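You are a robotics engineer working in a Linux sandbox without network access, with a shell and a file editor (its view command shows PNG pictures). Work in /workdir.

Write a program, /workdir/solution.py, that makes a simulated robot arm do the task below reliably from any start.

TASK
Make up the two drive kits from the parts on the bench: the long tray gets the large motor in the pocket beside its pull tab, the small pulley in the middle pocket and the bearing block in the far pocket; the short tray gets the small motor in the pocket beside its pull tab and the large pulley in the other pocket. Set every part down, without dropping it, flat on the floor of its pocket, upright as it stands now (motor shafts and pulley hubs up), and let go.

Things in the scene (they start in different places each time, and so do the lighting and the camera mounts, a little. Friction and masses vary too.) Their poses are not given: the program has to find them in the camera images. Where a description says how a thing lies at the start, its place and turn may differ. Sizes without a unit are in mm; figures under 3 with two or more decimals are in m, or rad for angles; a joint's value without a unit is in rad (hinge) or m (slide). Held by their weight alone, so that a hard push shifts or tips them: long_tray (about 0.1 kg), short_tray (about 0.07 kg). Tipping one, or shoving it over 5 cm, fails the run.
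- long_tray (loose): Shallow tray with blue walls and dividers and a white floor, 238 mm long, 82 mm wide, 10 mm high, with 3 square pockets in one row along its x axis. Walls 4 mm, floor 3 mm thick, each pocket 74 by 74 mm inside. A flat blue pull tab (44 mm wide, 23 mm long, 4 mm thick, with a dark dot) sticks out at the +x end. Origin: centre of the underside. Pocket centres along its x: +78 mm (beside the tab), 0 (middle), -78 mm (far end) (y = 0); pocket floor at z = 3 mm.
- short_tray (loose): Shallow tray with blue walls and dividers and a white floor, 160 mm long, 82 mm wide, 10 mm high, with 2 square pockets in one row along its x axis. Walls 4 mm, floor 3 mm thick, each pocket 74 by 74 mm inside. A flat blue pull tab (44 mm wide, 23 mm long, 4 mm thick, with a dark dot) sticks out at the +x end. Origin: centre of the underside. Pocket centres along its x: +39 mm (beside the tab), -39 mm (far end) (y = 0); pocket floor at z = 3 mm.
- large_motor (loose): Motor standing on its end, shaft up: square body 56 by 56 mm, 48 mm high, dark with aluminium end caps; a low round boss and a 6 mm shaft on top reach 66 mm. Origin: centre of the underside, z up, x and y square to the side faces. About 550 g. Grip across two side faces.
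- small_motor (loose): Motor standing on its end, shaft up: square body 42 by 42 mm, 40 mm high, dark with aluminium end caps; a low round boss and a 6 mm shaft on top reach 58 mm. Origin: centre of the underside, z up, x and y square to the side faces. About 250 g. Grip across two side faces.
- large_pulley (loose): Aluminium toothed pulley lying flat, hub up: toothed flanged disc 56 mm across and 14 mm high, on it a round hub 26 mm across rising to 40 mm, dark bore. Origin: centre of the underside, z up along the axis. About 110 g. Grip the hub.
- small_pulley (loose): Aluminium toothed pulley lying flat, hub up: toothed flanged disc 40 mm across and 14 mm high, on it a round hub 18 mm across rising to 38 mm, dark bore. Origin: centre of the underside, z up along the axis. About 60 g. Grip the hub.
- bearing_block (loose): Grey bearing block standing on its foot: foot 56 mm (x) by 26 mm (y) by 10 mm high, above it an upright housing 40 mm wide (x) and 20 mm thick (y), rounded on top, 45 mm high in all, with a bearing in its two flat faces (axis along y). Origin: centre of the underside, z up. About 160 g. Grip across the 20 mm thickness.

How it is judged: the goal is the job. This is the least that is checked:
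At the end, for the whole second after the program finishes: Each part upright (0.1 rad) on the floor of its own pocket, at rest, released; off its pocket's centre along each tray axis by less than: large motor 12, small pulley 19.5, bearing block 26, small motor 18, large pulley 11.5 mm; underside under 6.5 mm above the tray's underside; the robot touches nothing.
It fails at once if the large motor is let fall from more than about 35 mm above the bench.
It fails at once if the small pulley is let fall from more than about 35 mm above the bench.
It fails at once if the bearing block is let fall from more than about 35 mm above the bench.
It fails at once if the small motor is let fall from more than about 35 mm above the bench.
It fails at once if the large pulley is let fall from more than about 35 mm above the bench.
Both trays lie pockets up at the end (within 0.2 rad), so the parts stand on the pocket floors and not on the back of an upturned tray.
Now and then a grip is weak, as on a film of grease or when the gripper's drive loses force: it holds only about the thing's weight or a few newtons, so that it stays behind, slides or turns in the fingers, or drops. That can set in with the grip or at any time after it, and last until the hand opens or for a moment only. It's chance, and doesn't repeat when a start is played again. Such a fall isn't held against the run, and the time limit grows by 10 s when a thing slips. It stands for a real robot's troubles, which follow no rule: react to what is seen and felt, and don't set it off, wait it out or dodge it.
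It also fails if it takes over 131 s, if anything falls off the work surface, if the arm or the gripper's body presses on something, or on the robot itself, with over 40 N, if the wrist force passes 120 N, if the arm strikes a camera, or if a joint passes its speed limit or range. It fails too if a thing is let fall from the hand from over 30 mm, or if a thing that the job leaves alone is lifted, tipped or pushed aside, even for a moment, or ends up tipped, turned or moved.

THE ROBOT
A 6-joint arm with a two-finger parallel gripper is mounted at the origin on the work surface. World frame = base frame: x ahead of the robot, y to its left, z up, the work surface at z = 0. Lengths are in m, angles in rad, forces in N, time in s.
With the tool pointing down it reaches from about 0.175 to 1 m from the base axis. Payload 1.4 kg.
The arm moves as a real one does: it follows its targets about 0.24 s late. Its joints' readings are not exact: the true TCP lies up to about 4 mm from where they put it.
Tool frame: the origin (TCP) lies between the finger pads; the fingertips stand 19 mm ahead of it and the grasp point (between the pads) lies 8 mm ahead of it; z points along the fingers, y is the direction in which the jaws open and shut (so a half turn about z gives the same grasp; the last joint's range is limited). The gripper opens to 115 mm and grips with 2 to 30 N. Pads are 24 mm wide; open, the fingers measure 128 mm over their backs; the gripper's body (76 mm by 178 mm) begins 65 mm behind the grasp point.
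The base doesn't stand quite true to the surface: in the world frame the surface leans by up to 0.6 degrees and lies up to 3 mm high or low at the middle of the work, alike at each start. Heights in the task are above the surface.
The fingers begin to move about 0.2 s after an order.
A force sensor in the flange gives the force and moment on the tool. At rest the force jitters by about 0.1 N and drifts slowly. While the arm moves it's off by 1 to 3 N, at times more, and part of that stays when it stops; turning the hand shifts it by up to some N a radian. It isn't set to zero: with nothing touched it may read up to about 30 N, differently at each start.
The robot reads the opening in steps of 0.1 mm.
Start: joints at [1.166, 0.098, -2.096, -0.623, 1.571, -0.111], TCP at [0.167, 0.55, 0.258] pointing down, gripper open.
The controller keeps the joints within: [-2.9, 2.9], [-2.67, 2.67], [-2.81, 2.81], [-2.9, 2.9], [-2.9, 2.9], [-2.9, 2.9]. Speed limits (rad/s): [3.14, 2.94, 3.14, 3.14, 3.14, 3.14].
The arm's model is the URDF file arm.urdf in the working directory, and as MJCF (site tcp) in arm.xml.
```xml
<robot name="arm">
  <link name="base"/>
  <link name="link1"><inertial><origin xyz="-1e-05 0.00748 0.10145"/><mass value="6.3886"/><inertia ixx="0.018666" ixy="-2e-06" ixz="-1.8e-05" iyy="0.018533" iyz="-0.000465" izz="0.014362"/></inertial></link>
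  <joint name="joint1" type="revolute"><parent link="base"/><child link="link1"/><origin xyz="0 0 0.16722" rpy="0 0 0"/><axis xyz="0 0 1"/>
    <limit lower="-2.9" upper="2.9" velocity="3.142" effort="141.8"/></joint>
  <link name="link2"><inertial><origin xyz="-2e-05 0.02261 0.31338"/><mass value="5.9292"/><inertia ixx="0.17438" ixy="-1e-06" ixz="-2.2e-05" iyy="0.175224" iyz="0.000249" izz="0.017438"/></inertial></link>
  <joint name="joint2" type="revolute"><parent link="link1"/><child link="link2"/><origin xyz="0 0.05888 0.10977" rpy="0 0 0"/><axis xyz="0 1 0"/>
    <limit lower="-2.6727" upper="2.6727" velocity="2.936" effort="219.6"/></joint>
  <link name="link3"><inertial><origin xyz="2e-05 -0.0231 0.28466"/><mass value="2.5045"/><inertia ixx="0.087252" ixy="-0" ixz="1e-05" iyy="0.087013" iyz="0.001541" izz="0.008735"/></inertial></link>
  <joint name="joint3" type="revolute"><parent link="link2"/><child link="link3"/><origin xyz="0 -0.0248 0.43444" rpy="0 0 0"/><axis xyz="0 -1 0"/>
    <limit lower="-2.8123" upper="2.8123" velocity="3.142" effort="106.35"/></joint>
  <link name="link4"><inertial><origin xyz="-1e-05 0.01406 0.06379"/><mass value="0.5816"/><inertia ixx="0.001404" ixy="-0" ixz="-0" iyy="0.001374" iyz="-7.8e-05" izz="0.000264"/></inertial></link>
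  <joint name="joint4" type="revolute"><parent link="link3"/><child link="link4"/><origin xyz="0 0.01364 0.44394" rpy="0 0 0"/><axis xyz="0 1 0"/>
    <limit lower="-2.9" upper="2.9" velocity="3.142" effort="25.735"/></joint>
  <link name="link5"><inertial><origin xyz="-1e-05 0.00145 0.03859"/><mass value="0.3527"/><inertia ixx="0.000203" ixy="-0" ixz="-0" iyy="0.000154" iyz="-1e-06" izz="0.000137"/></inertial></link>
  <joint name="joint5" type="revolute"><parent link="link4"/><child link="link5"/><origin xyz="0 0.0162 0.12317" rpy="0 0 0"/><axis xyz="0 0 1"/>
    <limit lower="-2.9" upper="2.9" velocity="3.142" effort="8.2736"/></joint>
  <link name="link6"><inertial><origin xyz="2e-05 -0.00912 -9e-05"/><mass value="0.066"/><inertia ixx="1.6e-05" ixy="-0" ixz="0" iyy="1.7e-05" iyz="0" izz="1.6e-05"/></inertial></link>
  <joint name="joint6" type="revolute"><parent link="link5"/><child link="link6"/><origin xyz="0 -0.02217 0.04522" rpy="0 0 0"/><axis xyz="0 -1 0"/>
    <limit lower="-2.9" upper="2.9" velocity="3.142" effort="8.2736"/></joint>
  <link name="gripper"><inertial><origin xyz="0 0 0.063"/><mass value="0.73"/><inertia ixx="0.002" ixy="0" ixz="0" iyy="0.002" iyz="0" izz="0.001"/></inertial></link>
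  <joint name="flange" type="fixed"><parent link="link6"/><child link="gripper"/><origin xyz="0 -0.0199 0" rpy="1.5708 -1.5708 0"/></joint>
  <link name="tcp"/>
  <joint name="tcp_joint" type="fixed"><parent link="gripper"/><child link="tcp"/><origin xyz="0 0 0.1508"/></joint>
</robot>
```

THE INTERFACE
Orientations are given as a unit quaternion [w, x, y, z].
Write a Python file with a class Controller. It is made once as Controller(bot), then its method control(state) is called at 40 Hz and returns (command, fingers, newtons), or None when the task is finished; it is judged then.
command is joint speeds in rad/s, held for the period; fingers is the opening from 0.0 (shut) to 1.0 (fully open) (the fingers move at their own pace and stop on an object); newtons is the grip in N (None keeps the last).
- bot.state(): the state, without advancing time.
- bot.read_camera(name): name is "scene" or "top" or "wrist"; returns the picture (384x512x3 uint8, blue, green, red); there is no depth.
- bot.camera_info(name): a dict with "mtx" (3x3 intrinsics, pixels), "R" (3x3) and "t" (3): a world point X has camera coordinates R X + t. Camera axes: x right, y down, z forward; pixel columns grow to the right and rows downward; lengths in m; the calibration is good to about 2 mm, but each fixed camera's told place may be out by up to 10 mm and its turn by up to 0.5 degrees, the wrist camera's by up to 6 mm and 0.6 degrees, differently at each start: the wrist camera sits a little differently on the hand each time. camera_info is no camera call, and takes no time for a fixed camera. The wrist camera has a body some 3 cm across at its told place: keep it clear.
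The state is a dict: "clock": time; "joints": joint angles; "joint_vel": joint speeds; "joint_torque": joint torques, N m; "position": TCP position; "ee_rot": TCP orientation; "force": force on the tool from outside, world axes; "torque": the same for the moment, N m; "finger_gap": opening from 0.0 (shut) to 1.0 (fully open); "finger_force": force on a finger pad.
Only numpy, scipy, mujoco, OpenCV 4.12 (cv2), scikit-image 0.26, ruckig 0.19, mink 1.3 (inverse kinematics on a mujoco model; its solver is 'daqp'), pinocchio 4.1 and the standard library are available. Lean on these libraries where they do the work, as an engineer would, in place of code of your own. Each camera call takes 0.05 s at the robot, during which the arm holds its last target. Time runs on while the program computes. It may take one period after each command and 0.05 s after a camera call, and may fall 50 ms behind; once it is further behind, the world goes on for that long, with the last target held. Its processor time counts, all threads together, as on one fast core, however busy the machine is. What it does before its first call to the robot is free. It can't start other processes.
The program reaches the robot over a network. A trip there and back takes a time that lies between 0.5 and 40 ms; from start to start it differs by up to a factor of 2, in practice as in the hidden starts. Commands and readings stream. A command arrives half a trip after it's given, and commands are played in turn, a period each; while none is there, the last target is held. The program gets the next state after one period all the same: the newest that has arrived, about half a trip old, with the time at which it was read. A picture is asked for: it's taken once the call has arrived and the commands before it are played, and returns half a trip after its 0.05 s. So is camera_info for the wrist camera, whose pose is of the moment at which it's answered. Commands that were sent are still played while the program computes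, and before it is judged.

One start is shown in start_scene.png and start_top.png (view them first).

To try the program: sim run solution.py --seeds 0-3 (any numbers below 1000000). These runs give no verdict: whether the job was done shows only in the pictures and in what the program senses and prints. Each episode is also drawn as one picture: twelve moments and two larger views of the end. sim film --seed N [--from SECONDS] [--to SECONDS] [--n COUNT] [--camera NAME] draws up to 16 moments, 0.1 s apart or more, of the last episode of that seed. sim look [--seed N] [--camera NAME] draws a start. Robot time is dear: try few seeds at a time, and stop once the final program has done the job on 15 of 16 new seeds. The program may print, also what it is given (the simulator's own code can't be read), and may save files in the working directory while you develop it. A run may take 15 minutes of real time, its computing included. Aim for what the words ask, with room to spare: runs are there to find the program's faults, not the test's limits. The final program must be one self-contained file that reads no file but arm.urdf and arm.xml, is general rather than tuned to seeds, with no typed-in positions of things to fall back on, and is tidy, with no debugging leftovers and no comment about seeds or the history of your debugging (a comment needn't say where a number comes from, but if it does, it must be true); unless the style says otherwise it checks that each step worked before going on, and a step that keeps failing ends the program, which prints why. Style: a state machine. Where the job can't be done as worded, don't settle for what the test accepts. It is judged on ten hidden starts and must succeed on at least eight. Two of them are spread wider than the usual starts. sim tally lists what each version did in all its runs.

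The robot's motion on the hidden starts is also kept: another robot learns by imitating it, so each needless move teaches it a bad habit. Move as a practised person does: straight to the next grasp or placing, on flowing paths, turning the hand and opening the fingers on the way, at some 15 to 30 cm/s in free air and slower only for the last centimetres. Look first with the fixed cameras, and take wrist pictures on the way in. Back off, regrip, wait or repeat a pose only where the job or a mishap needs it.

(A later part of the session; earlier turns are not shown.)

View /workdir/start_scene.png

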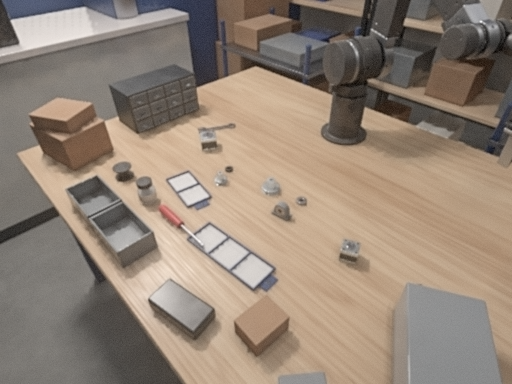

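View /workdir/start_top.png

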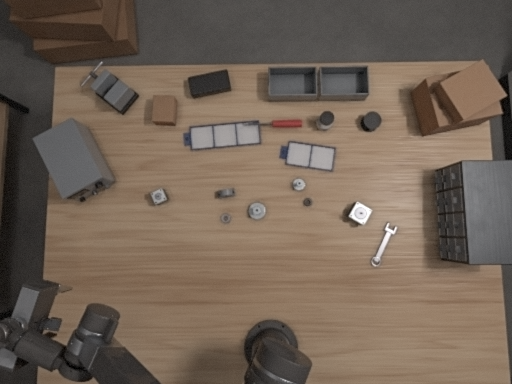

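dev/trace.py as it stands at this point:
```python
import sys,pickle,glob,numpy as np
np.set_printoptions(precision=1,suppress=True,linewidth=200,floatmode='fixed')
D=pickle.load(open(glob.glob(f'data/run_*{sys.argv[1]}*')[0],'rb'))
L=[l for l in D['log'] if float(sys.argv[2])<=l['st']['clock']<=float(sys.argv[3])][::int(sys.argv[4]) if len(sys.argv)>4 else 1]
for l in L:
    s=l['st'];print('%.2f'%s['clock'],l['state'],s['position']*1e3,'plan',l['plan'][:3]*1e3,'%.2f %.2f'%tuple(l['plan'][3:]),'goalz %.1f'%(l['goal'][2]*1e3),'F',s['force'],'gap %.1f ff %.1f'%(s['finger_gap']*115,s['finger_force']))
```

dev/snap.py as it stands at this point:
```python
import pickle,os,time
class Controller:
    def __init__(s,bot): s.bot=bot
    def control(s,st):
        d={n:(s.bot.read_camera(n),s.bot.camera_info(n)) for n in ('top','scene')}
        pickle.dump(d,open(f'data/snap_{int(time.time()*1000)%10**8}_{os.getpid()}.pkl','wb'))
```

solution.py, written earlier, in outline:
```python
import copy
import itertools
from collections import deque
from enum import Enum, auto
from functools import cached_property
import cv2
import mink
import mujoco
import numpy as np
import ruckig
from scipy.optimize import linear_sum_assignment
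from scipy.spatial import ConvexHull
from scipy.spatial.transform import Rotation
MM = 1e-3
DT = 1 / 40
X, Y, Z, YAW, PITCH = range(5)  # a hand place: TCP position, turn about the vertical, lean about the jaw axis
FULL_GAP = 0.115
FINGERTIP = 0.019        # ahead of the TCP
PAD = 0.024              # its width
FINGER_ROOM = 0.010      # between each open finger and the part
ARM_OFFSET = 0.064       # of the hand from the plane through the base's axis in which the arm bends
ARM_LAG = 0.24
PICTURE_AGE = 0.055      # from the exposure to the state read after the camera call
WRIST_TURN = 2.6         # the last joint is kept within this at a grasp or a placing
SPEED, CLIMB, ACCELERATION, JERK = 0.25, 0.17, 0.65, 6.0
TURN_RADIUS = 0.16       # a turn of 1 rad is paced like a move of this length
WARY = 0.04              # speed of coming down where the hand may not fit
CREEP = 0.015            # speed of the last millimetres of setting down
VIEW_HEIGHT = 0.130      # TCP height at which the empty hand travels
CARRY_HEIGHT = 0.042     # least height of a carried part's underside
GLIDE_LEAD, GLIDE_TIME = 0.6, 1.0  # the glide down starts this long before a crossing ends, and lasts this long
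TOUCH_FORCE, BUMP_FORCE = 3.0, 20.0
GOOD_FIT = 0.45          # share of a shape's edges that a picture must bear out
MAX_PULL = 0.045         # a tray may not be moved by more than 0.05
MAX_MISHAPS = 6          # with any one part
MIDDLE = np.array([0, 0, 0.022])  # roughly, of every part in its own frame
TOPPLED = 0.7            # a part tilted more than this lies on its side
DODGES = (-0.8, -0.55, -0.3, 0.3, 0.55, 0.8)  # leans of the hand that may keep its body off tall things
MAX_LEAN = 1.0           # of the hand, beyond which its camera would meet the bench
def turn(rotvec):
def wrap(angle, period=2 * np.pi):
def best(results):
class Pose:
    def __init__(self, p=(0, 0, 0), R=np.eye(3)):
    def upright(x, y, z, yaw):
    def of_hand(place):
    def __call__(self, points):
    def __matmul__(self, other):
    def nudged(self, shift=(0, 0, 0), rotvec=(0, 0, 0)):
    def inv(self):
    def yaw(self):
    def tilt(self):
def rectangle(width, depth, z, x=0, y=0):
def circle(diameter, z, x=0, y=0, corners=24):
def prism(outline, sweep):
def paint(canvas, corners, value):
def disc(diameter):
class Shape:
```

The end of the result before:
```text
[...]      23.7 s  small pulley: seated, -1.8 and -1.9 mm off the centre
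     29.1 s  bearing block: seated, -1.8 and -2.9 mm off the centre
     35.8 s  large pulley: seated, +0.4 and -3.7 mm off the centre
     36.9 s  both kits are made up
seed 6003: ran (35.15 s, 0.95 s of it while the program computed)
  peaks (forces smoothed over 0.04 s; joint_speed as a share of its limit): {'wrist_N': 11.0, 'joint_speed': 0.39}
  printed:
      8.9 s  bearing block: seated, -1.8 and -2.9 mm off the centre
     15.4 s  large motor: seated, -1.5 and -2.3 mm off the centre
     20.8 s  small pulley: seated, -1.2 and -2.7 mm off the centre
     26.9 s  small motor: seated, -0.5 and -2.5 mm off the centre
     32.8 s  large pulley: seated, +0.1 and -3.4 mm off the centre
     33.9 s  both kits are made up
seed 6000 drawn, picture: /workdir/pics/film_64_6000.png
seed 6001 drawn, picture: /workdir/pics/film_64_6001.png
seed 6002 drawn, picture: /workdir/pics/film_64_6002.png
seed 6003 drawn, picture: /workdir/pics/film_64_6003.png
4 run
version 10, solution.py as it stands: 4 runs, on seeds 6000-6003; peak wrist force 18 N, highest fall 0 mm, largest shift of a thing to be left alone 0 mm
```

```bash
cd /workdir && export OMP_NUM_THREADS=1; python dev/trace.py 19914982 23.4 25.6 3 | cut -c1-22,70-; echo; python dev/trace.py 18779671 22.2 24.2 3| cut -c1-22,70-; echo; python dev/trace.py 18518172 12.2 14 3| cut -c1-22,70-; python - <<'E'
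import pickle,glob,numpy as np
m=[]
for f in sorted(glob.glob('data/run_1[89]*')):
    L=pickle.load(open(f,'rb'))['log']
    for a,b in zip(L,L[1:]):
        if a['state']=='GRIP' and b['state']=='LIFT': m.append(round(b['st']['finger_force'],1))
print(m)
E
```

```text
23.41 GRIP [430.4 -58.alz 29.9 F [-5.7  6.5  7.8] gap 38.9 ff 0.0
23.48 GRIP [431.0 -58.alz 29.9 F [-5.4  6.8  7.9] gap 30.2 ff 0.0
23.56 GRIP [431.3 -58.alz 29.9 F [-6.5  6.7 12.0] gap 19.9 ff 25.0
23.63 LIFT [431.5 -58.alz 35.2 F [-6.8  6.4 12.9] gap 19.9 ff 24.9
23.71 LIFT [431.7 -58.alz 35.2 F [-7.4  6.9 15.9] gap 19.9 ff 24.9
23.78 PUT_DOWN [431.8 0 goalz 31.8 F [-4.3  6.3  8.5] gap 20.0 ff 11.0
23.86 SET_DOWN [431.3 0 goalz 31.8 F [-4.4  5.9  7.8] gap 20.0 ff 6.4
23.93 SET_DOWN [430.7 0 goalz 31.8 F [-5.2  6.1  6.8] gap 20.0 ff 6.3
24.01 SET_DOWN [431.0 0 goalz 31.8 F [-5.8  6.4  7.2] gap 20.0 ff 6.2
24.08 SET_DOWN [431.7 0 goalz 31.8 F [-4.9  6.7  7.9] gap 20.0 ff 6.2
24.16 SET_DOWN [431.9 0 goalz 31.8 F [-5.1  6.7  8.7] gap 20.0 ff 6.2
24.23 SET_DOWN [431.6 0 goalz 31.8 F [-5.0  6.4  8.4] gap 20.0 ff 6.2
24.31 SET_DOWN [431.0 0 goalz 31.8 F [-5.3  6.7  8.8] gap 20.0 ff 6.2
24.38 SET_DOWN [430.7 0 goalz 31.8 F [-5.4  6.3  8.8] gap 20.0 ff 6.2
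24.46 SET_DOWN [430.6 0 goalz 31.8 F [-5.3  5.9  8.6] gap 20.0 ff 6.2
24.53 SET_DOWN [430.7 0 goalz 31.8 F [-5.1  6.0  8.6] gap 20.0 ff 6.2
24.61 SET_DOWN [430.7 0 goalz 31.8 F [-5.3  6.3  8.6] gap 20.0 ff 6.2
24.68 SET_DOWN [430.7 0 goalz 31.8 F [-5.5  6.1  8.2] gap 20.0 ff 6.2
24.76 SET_DOWN [430.7 0 goalz 31.8 F [-5.6  6.2  8.6] gap 20.0 ff 6.2
24.83 SET_DOWN [430.7 0 goalz 31.8 F [-6.2  6.0 10.2] gap 20.0 ff 6.9
24.91 RELEASE [431.6 - goalz 31.8 F [-9.0  6.6 20.9] gap 20.2 ff 8.9
24.98 RELEASE [432.4 - goalz 31.8 F [-7.8  6.9 22.4] gap 21.3 ff 8.3
25.06 RELEASE [432.5 - goalz 31.8 F [-7.1  6.1 18.0] gap 21.5 ff 6.0
25.13 RELEASE [432.4 - goalz 31.8 F [-4.4  6.8 12.4] gap 27.8 ff 2.1
25.27 GRIP [432.1 -59.alz 31.3 F [-4.5  6.5 10.5] gap 39.0 ff 1.3
25.34 GRIP [431.8 -59.alz 31.3 F [-4.6  6.2 10.0] gap 39.9 ff 1.1
25.42 GRIP [431.4 -59.alz 31.3 F [-4.2  6.0  9.9] gap 40.0 ff 1.0
25.49 GRIP [430.7 -59.alz 31.3 F [-4.7  6.6  8.5] gap 40.0 ff 0.3
25.57 GRIP [429.2 -59.alz 31.3 F [-5.6  6.2  7.4] gap 40.0 ff 0.0

22.21 GRIP [ 512.3 -3700 goalz 29.3 F [ 3.0 -1.9  4.4] gap 62.0 ff 0.0
22.28 GRIP [ 512.7 -3700 goalz 29.3 F [ 2.2 -2.2  4.7] gap 55.6 ff 0.0
22.36 GRIP [ 512.9 -3700 goalz 29.3 F [ 2.5 -2.3  4.1] gap 44.7 ff 0.0
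22.43 LIFT [ 513.0 -3700 goalz 32.0 F [ 1.3 -1.1  8.9] gap 41.9 ff 24.9
22.51 LIFT [ 513.2 -3700 goalz 32.0 F [ 0.8 -0.4 10.3] gap 41.9 ff 24.9
22.58 PUT_DOWN [ 513.21 0.00 goalz 31.6 F [ 2.9 -2.0  4.9] gap 41.9 ff 11.2
22.66 SET_DOWN [ 513.11 0.00 goalz 31.6 F [ 3.2 -2.7  5.2] gap 41.9 ff 6.7
22.73 SET_DOWN [ 512.71 0.00 goalz 31.6 F [ 3.6 -2.3  3.5] gap 41.9 ff 6.5
22.81 SET_DOWN [ 512.51 0.00 goalz 31.6 F [ 2.7 -1.6  3.6] gap 41.9 ff 6.5
22.88 SET_DOWN [ 512.61 0.00 goalz 31.6 F [ 2.6 -1.4  4.1] gap 41.9 ff 6.5
22.96 SET_DOWN [ 512.71 0.00 goalz 31.6 F [ 2.2 -1.7  3.9] gap 41.9 ff 6.5
23.03 SET_DOWN [ 512.81 0.00 goalz 31.6 F [ 2.5 -1.5  4.8] gap 41.9 ff 6.5
23.11 SET_DOWN [ 512.81 0.00 goalz 31.6 F [ 2.1 -1.4  5.4] gap 41.9 ff 6.5
23.18 SET_DOWN [ 512.71 0.00 goalz 31.6 F [ 3.3 -1.9  5.2] gap 41.9 ff 6.5
23.26 SET_DOWN [ 512.71 0.00 goalz 31.6 F [ 3.9 -2.7  5.1] gap 41.9 ff 6.5
23.33 SET_DOWN [ 512.61 0.00 goalz 31.6 F [ 3.3 -1.8  5.1] gap 41.9 ff 6.5
23.41 SET_DOWN [ 512.51 0.00 goalz 31.6 F [ 3.7 -2.2  5.5] gap 41.9 ff 6.5
23.48 SET_DOWN [ 512.41 0.00 goalz 31.6 F [ 3.9 -2.2  5.2] gap 41.9 ff 6.5
23.56 SET_DOWN [ 512.41 0.00 goalz 31.6 F [ 3.4 -2.2  4.9] gap 41.9 ff 6.5
23.63 SET_DOWN [ 512.41 0.00 goalz 31.6 F [ 3.4 -2.2  5.2] gap 41.9 ff 6.5
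23.71 SET_DOWN [ 512.31 0.00 goalz 31.6 F [ 3.4 -2.5  5.1] gap 41.9 ff 6.5
23.78 SET_DOWN [ 512.31 0.00 goalz 31.6 F [ 3.4 -2.2  5.4] gap 41.9 ff 6.5
23.86 RELEASE [ 512.3  0.00 goalz 31.6 F [ 2.9 -2.1  5.5] gap 41.9 ff 6.5
23.93 RELEASE [ 512.3  0.00 goalz 31.6 F [ 2.9 -1.9  5.5] gap 41.9 ff 6.5
24.01 RELEASE [ 512.3  0.00 goalz 31.6 F [ 2.7 -2.0  5.4] gap 41.9 ff 6.5
24.08 RELEASE [ 512.2  0.00 goalz 31.6 F [ 2.3 -2.1  4.4] gap 43.0 ff 0.0
24.16 RELEASE [ 512.2  0.00 goalz 31.6 F [ 2.8 -2.0  4.4] gap 51.8 ff 0.0

12.20 GRIP [ 518.5 -20.00 goalz 30.5 F [-1.4  1.8  4.5] gap 37.4 ff 0.0
12.28 GRIP [ 519.0 -20.00 goalz 30.5 F [-1.4  1.4  5.1] gap 27.8 ff 0.0
12.35 GRIP [ 519.2 -20.00 goalz 30.5 F [-0.8  1.7  5.3] gap 19.9 ff 24.9
12.43 LIFT [ 519.4 -20.00 goalz 35.2 F [-2.3  2.0  9.6] gap 19.9 ff 24.9
12.50 LIFT [ 519.6 -20.00 goalz 35.2 F [-2.9  2.5 11.6] gap 19.9 ff 24.9
12.57 PUT_DOWN [ 519.616 0.00 goalz 32.6 F [-0.8  1.4  5.5] gap 20.0 ff 6.6
12.65 SET_DOWN [ 519.316 0.00 goalz 32.6 F [-0.6  1.6  5.3] gap 20.0 ff 4.2
12.72 SET_DOWN [ 518.716 0.00 goalz 32.6 F [-0.7  1.2  3.7] gap 20.0 ff 4.2
12.80 SET_DOWN [ 518.816 0.00 goalz 32.6 F [-1.5  1.1  4.7] gap 20.0 ff 4.2
12.88 SET_DOWN [ 519.516 0.00 goalz 32.6 F [-0.6  1.0  4.1] gap 20.0 ff 4.2
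12.95 SET_DOWN [ 519.716 0.00 goalz 32.6 F [-0.9  1.5  4.4] gap 20.0 ff 4.2
13.03 SET_DOWN [ 519.616 0.00 goalz 32.6 F [-0.8  2.1  4.8] gap 20.0 ff 4.2
13.10 SET_DOWN [ 519.616 0.00 goalz 32.6 F [-0.5  2.3  5.0] gap 20.0 ff 4.2
13.18 SET_DOWN [ 519.516 0.00 goalz 32.6 F [-0.4  1.9  5.3] gap 20.0 ff 4.2
13.25 SET_DOWN [ 519.416 0.00 goalz 32.6 F [-0.9  1.4  5.4] gap 20.0 ff 4.2
13.32 SET_DOWN [ 519.316 0.00 goalz 32.6 F [-0.9  2.2  5.2] gap 20.0 ff 4.2
13.40 SET_DOWN [ 519.316 0.00 goalz 32.6 F [-0.3  1.7  5.5] gap 20.0 ff 4.2
13.47 SET_DOWN [ 519.316 0.00 goalz 32.6 F [-0.3  2.0  5.5] gap 20.0 ff 4.2
13.55 SET_DOWN [ 519.416 0.00 goalz 32.6 F [-0.6  1.5  5.7] gap 20.0 ff 4.2
13.62 SET_DOWN [ 519.416 0.00 goalz 32.6 F [-0.8  1.7  6.1] gap 20.0 ff 4.2
13.70 SET_DOWN [ 519.416 0.00 goalz 32.6 F [-0.2  1.6  5.8] gap 20.0 ff 4.2
13.78 SET_DOWN [ 519.316 0.00 goalz 32.6 F [-0.4  1.6  6.1] gap 20.0 ff 4.2
13.85 RELEASE [ 519.5 6 0.00 goalz 32.6 F [-1.4  1.4  8.9] gap 20.0 ff 4.9
13.93 RELEASE [ 519.7 6 0.00 goalz 32.6 F [-2.3  1.3 10.0] gap 20.1 ff 4.4
14.00 RELEASE [ 519.7 6 0.00 goalz 32.6 F [-2.2  1.0  9.5] gap 20.1 ff 4.2
[20.0, 20.0, 20.0, 24.9, 25.1, 20.0, 20.0, 25.0, 20.0, 20.0, 25.0, 25.0, 24.9, 29.9, 30.0, 20.0, 20.0, 24.9, 24.8, 30.0, 20.0, 24.9, 24.9, 20.0, 25.0, 30.0, 25.0, 20.0, 25.0, 20.0, 29.9, 20.0, 29.9, 30.3, 21.4, 24.9, 20.0, 25.0, 20.0, 24.9, 30.0, 25.0, 20.0, 20.0, 24.9, 24.9, 29.9, 20.0, 24.9, 30.0, 20.0, 25.0, 30.0, 25.0, 20.0, 24.9, 24.9, 20.0, 20.0, 20.0, 25.0, 30.0, 24.9]
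```

```bash
cd /workdir && sim run solution.py --seeds 6004-6007 | grep -v drawn; sim tally | tail -1
```

```bash
cd /workdir && sim run solution.py --seeds 6008-6011 | grep -v drawn; sim tally | tail -1
```

```text
seed 6004: ran (35.99 s, 0.8 s of it while the program computed)
  peaks (forces smoothed over 0.04 s; joint_speed as a share of its limit): {'wrist_N': 11.25, 'joint_speed': 0.3}
  printed:
      8.3 s  small motor: seated, -0.7 and -2.0 mm off the centre
     14.1 s  large pulley: seated, -1.5 and -2.6 mm off the centre
     22.2 s  large motor: seated, +0.9 and -3.0 mm off the centre
     27.8 s  small pulley: seated, +0.9 and -2.4 mm off the centre
     33.6 s  bearing block: seated, +0.3 and -2.8 mm off the centre
     34.7 s  both kits are made up
seed 6005: ran (34.68 s, 0.53 s of it while the program computed)
  peaks (forces smoothed over 0.04 s; joint_speed as a share of its limit): {'wrist_N': 11.71, 'joint_speed': 0.43}
  printed:
      8.3 s  large pulley: seated, -0.5 and -2.8 mm off the centre
     14.1 s  small motor: seated, -1.4 and -2.9 mm off the centre
     21.8 s  large motor: seated, -0.4 and -3.1 mm off the centre
     27.1 s  small pulley: seated, +0.9 and -3.1 mm off the centre
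     32.3 s  bearing block: seated, +0.2 and -2.6 mm off the centre
     33.4 s  both kits are made up
seed 6006: ran (40.81 s, 0.77 s of it while the program computed)
  peaks (forces smoothed over 0.04 s; joint_speed as a share of its limit): {'wrist_N': 10.35, 'joint_speed': 0.68}
  printed:
      8.2 s  small motor: seated, -0.4 and -2.5 mm off the centre
     18.1 s  large pulley: seated, +0.5 and -2.6 mm off the centre
     25.9 s  large motor: seated, +0.8 and -3.0 mm off the centre
     32.0 s  bearing block: seated, +0.5 and -2.1 mm off the centre
     38.4 s  small pulley: seated, +1.1 and -2.5 mm off the centre
     39.5 s  both kits are made up
seed 6007: ran (36.81 s, 0.75 s of it while the program computed)
  peaks (forces smoothed over 0.04 s; joint_speed as a share of its limit): {'wrist_N': 9.75, 'joint_speed': 0.26}
  printed:
      9.2 s  bearing block: seated, -0.7 and -3.3 mm off the centre
     15.8 s  large pulley: seated, -0.1 and -3.4 mm off the centre
     21.8 s  small pulley: seated, -0.7 and -2.2 mm off the centre
     27.4 s  large motor: seated, -1.3 and -3.3 mm off the centre
     34.4 s  small motor: seated, -0.7 and -2.7 mm off the centre
     35.5 s  both kits are made up
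4 run
version 10, solution.py as it stands: 8 runs, on seeds 6000-6007; peak wrist force 18 N, highest fall 0 mm, largest shift of a thing to be left alone 0 mm
```

```text
seed 6008: ran (37.48 s, 0.82 s of it while the program computed)
  peaks (forces smoothed over 0.04 s; joint_speed as a share of its limit): {'wrist_N': 45.12, 'joint_speed': 0.54}
  printed:
      8.8 s  small pulley: seated, +1.1 and -7.4 mm off the centre
     16.1 s  bearing block: seated, -0.7 and -2.6 mm off the centre
     22.3 s  large pulley: seated, -1.0 and -2.9 mm off the centre
     28.4 s  small motor: seated, -0.3 and -2.6 mm off the centre
     35.1 s  large motor: seated, +0.7 and -2.2 mm off the centre
     36.2 s  both kits are made up
seed 6009: ran (37.82 s, 0.79 s of it while the program computed)
  peaks (forces smoothed over 0.04 s; joint_speed as a share of its limit): {'wrist_N': 10.52, 'joint_speed': 0.21}
  printed:
      7.9 s  small motor: seated, -2.3 and -1.5 mm off the centre
     15.4 s  bearing block: seated, -0.7 and -3.5 mm off the centre
     18.3 s  large pulley: the grip has gone weak
     23.5 s  large pulley: seated, -1.0 and -2.1 mm off the centre
     29.6 s  small pulley: seated, -0.0 and -3.7 mm off the centre
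     35.4 s  large motor: seated, -0.6 and -2.4 mm off the centre
     36.5 s  both kits are made up
seed 6010: ran (38.97 s, 0.88 s of it while the program computed)
  peaks (forces smoothed over 0.04 s; joint_speed as a share of its limit): {'wrist_N': 10.47, 'joint_speed': 0.43}
  printed:
      9.3 s  small motor: seated, -0.2 and -2.9 mm off the centre
     18.0 s  large pulley: seated, -1.6 and -2.3 mm off the centre
     24.2 s  small pulley: seated, -1.2 and -2.8 mm off the centre
     30.4 s  bearing block: seated, -0.4 and -3.2 mm off the centre
     36.6 s  large motor: seated, +0.7 and -2.2 mm off the centre
     37.7 s  both kits are made up
seed 6011: ran (36.46 s, 0.91 s of it while the program computed)
  peaks (forces smoothed over 0.04 s; joint_speed as a share of its limit): {'wrist_N': 10.9, 'joint_speed': 0.2}
  printed:
      8.9 s  small motor: seated, -1.4 and -2.6 mm off the centre
     15.0 s  large pulley: seated, -2.1 and -2.5 mm off the centre
     22.6 s  bearing block: seated, -0.3 and -3.2 mm off the centre
     27.9 s  small pulley: seated, +0.0 and -3.1 mm off the centre
     34.0 s  large motor: seated, +0.3 and -2.6 mm off the centre
     35.1 s  both kits are made up
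4 run
version 10, solution.py as it stands: 12 runs, on seeds 6000-6011; peak wrist force 45 N, highest fall 0 mm, largest shift of a thing to be left alone 0 mm
```

```bash
cd /workdir && sim film --seed 6008 --from 2.6 --to 9 --n 16 --camera wrist; sim run dev/dbg.py --seeds 6008
```

View /workdir/pics/part_9_6008.png

```text
picture: /workdir/pics/part_9_6008.png
seed 6008: ran (36.77 s, 0.78 s of it while the program computed)
  peaks (forces smoothed over 0.04 s; joint_speed as a share of its limit): {'wrist_N': 14.52, 'joint_speed': 0.54}
  printed:
    tag 20758454_28512
      8.2 s  small pulley: seated, +0.2 and -1.9 mm off the centre
     15.3 s  bearing block: seated, -0.4 and -2.8 mm off the centre
     21.5 s  large pulley: seated, -1.2 and -2.9 mm off the centre
     27.7 s  small motor: seated, -0.3 and -2.6 mm off the centre
     34.4 s  large motor: seated, +0.8 and -2.6 mm off the centre
     35.5 s  both kits are made up
seed 6008 drawn, picture: /workdir/pics/film_73_6008.png
1 run
```

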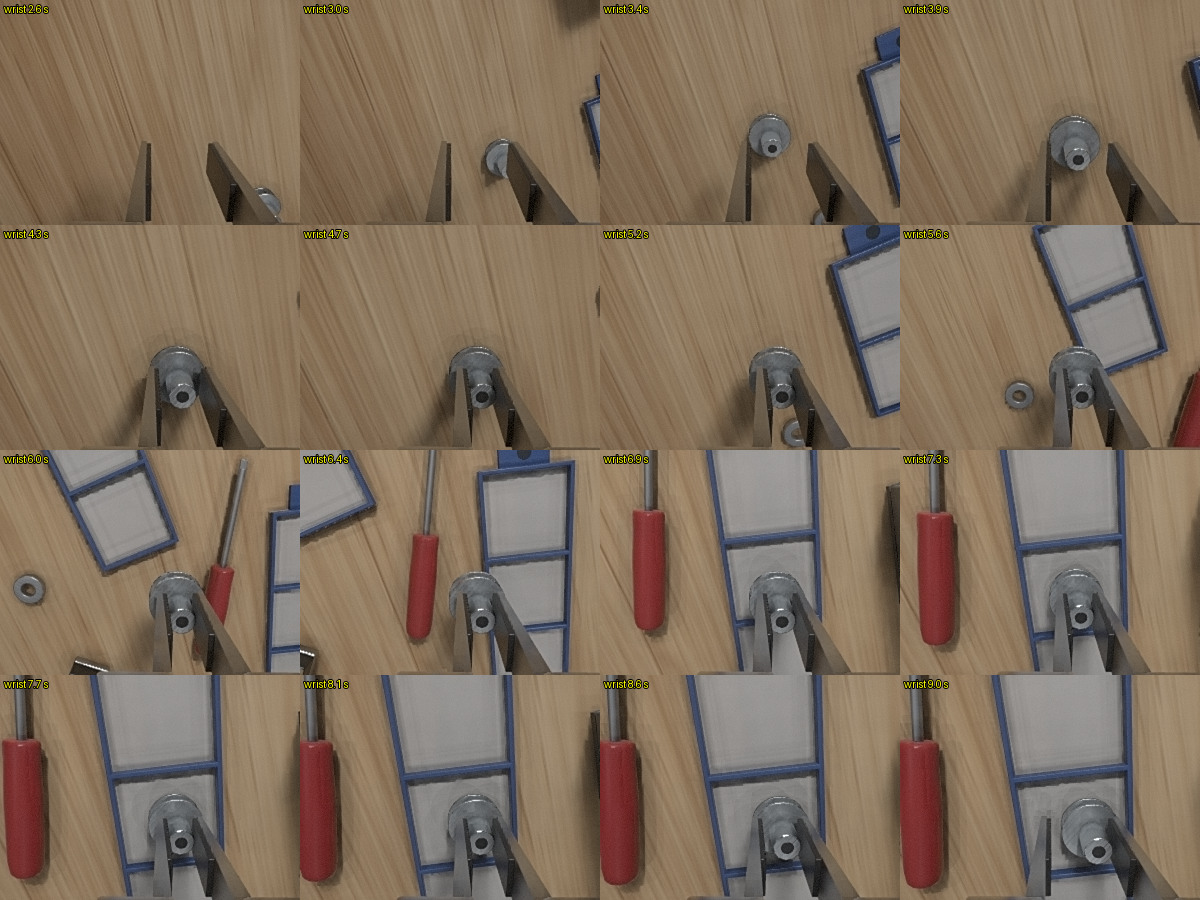

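```bash
cd /workdir && python - <<'E'
import pickle,glob,numpy as np
np.set_printoptions(precision=1,suppress=True,linewidth=200)
Z=[];N=[];N2=[]
for f in sorted(glob.glob('data/run_1[89]*')+glob.glob('data/run_2*')):
    L=pickle.load(open(f,'rb'))['log'];F=np.array([l['st']['force'][2] for l in L]);z=np.array([l['st']['position'][2] for l in L])
    for i in range(1,len(L)):
        if L[i]['state']=='RELEASE' and L[i-1]['state']=='SET_DOWN':
            g=L[i-1]['goal'][2];Z.append((z[i]-g)*1e3);j=i-1
            while L[j]['state']=='SET_DOWN':j-=1
            sh=[np.median(F[k-1:k+1])-np.median(F[k-19:k-11]) for k in range(j,i) if z[k]>z[i]+.0015]
            if sh:N.append(max(sh))
    if '20758454' in f: print(np.array(Z[-5:]))
print(np.sort(Z));print(np.sort(N)[-20:])
E
```

```text
[ 1.7 -0.5 -0.2  0.1  0.5]
[-7.2 -6.9 -6.7 -5.1 -4.8 -4.3 -3.5 -3.3 -3.2 -3.  -2.7 -2.6 -2.5 -2.5 -2.4 -2.  -2.  -2.  -1.9 -1.8 -1.7 -1.5 -1.5 -1.4 -1.4 -1.2 -1.1 -1.1 -1.1 -1.1 -0.9 -0.8 -0.7 -0.6 -0.6 -0.5 -0.5 -0.5 -0.4
 -0.2 -0.2 -0.1 -0.   0.1  0.2  0.3  0.3  0.3  0.3  0.4  0.4  0.4  0.5  0.7  0.7  0.7  0.8  1.   1.3  1.3  1.3  1.4  1.5  1.7  1.8  2.7  2.9  3.3  3.9  3.9  3.9  4.  15.2]
[ 1.6  1.6  1.6  1.6  1.6  1.7  1.7  1.7  1.8  2.   2.   2.1  2.8  3.4  3.4  3.5  3.5 16.8 17.1 21.6]
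```

```bash
cd /workdir && sim film --seed 6006 --from 8.2 --to 18.2 --n 16 --camera scene; sim film --seed 6010 --from 9.3 --to 18.2 --n 16 --camera wrist; python - <<'E'
import cv2,glob,numpy as np
ims=[]
for s in range(6000,6012):
    f=sorted(glob.glob(f'pics/film_*_{s}.png'))[0];im=cv2.imread(f);c=cv2.resize(im[675:,600:][60:300,60:560],None,fx=1.15,fy=1.15);cv2.putText(c,str(s),(5,20),0,.7,(255,255,0),2);ims.append(c)
cv2.imwrite('m.png',np.vstack([np.hstack(ims[i:i+3]) for i in range(0,12,3)]))
E
```

View /workdir/pics/part_10_6006.png

View /workdir/pics/part_11_6010.png

View /workdir/m.png

```text
picture: /workdir/pics/part_10_6006.png
picture: /workdir/pics/part_11_6010.png
```

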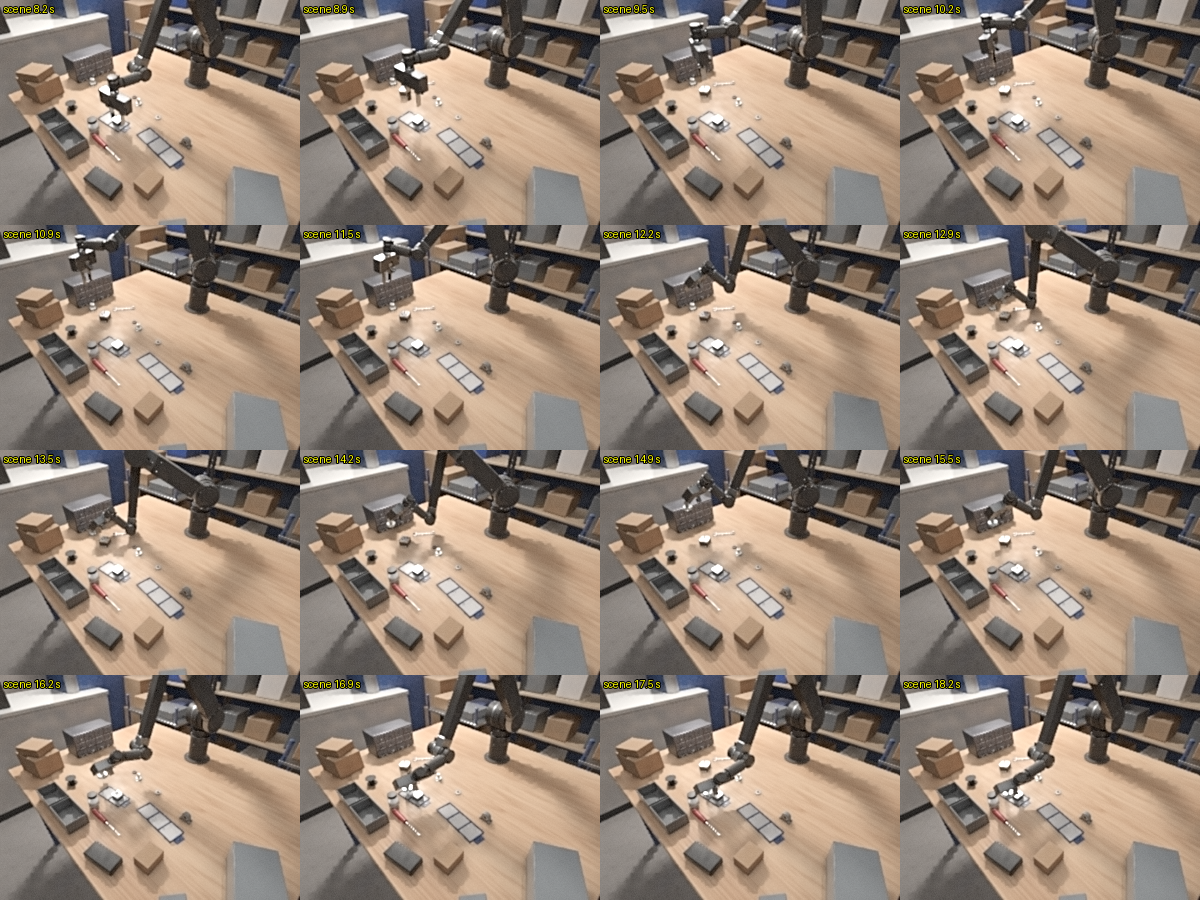

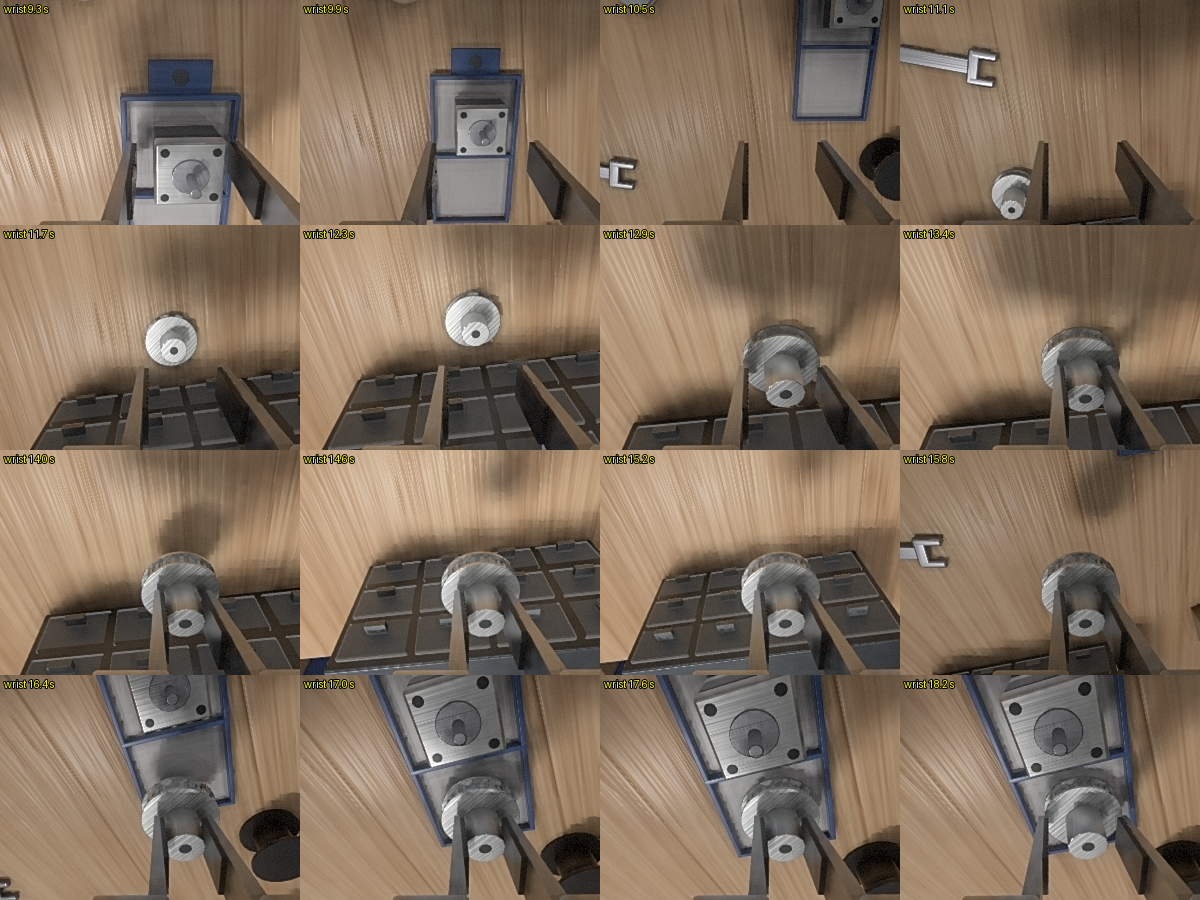

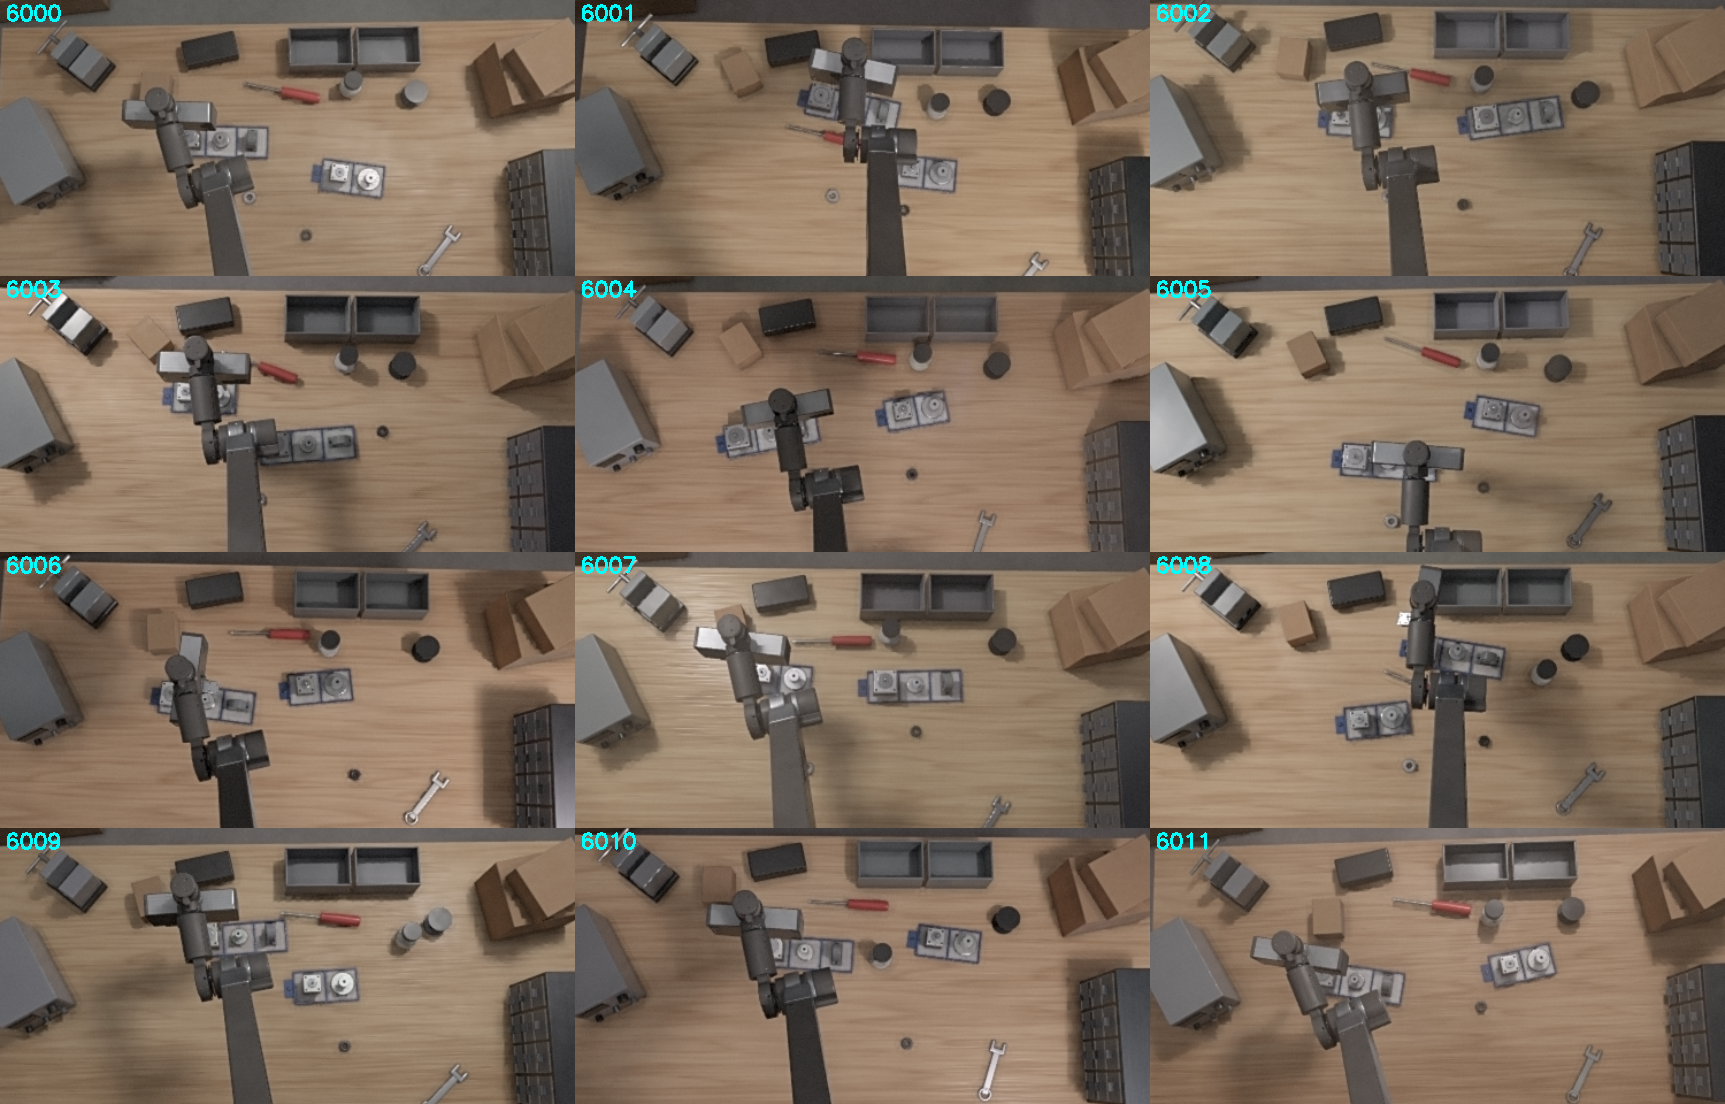

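```bash
cd /workdir && sim run dev/snap.py --seeds 6006,6010 >/dev/null; cat > dev/t23.py <<'E'
import sys;sys.path.insert(0,'.')
from solution import *
import pickle,glob
np.set_printoptions(precision=2,suppress=True,linewidth=200)
F=sorted(glob.glob('data/snap_2*'))+['data/snap_18616290_8235.pkl','data/snap_18615838_8238.pkl'];out=[]
for f in F:
    d=pickle.load(open(f,'rb'))
    top,scene=[View(d[n][0],d[n][1]['mtx'],Pose(d[n][1]['t'],d[n][1]['R']).inv) for n in('top','scene')]
    B=Bench();B.survey(top,scene);B.draw()
    im=cv2.applyColorMap(np.clip(B.heights*1400,0,255).astype(np.uint8),cv2.COLORMAP_TURBO)[::-1,::-1][80:300,420:]
    c=lambda a:cv2.resize(a[110:260,350:500],(400,400),interpolation=0)
    col=lambda a:cv2.applyColorMap(np.clip(a*255,0,255).astype(np.uint8),cv2.COLORMAP_TURBO)
    out.append(np.hstack([cv2.resize(im,(400,400),interpolation=0),c(cv2.convertScaleAbs(d['top'][0],alpha=1.7)),c(col(top.greyness)),c(col((top.bench_level(top.light)-top.light)/1.5))]))
cv2.imwrite('m.png',np.vstack(out))
E
OMP_NUM_THREADS=1 python dev/t23.py
```

View /workdir/m.png

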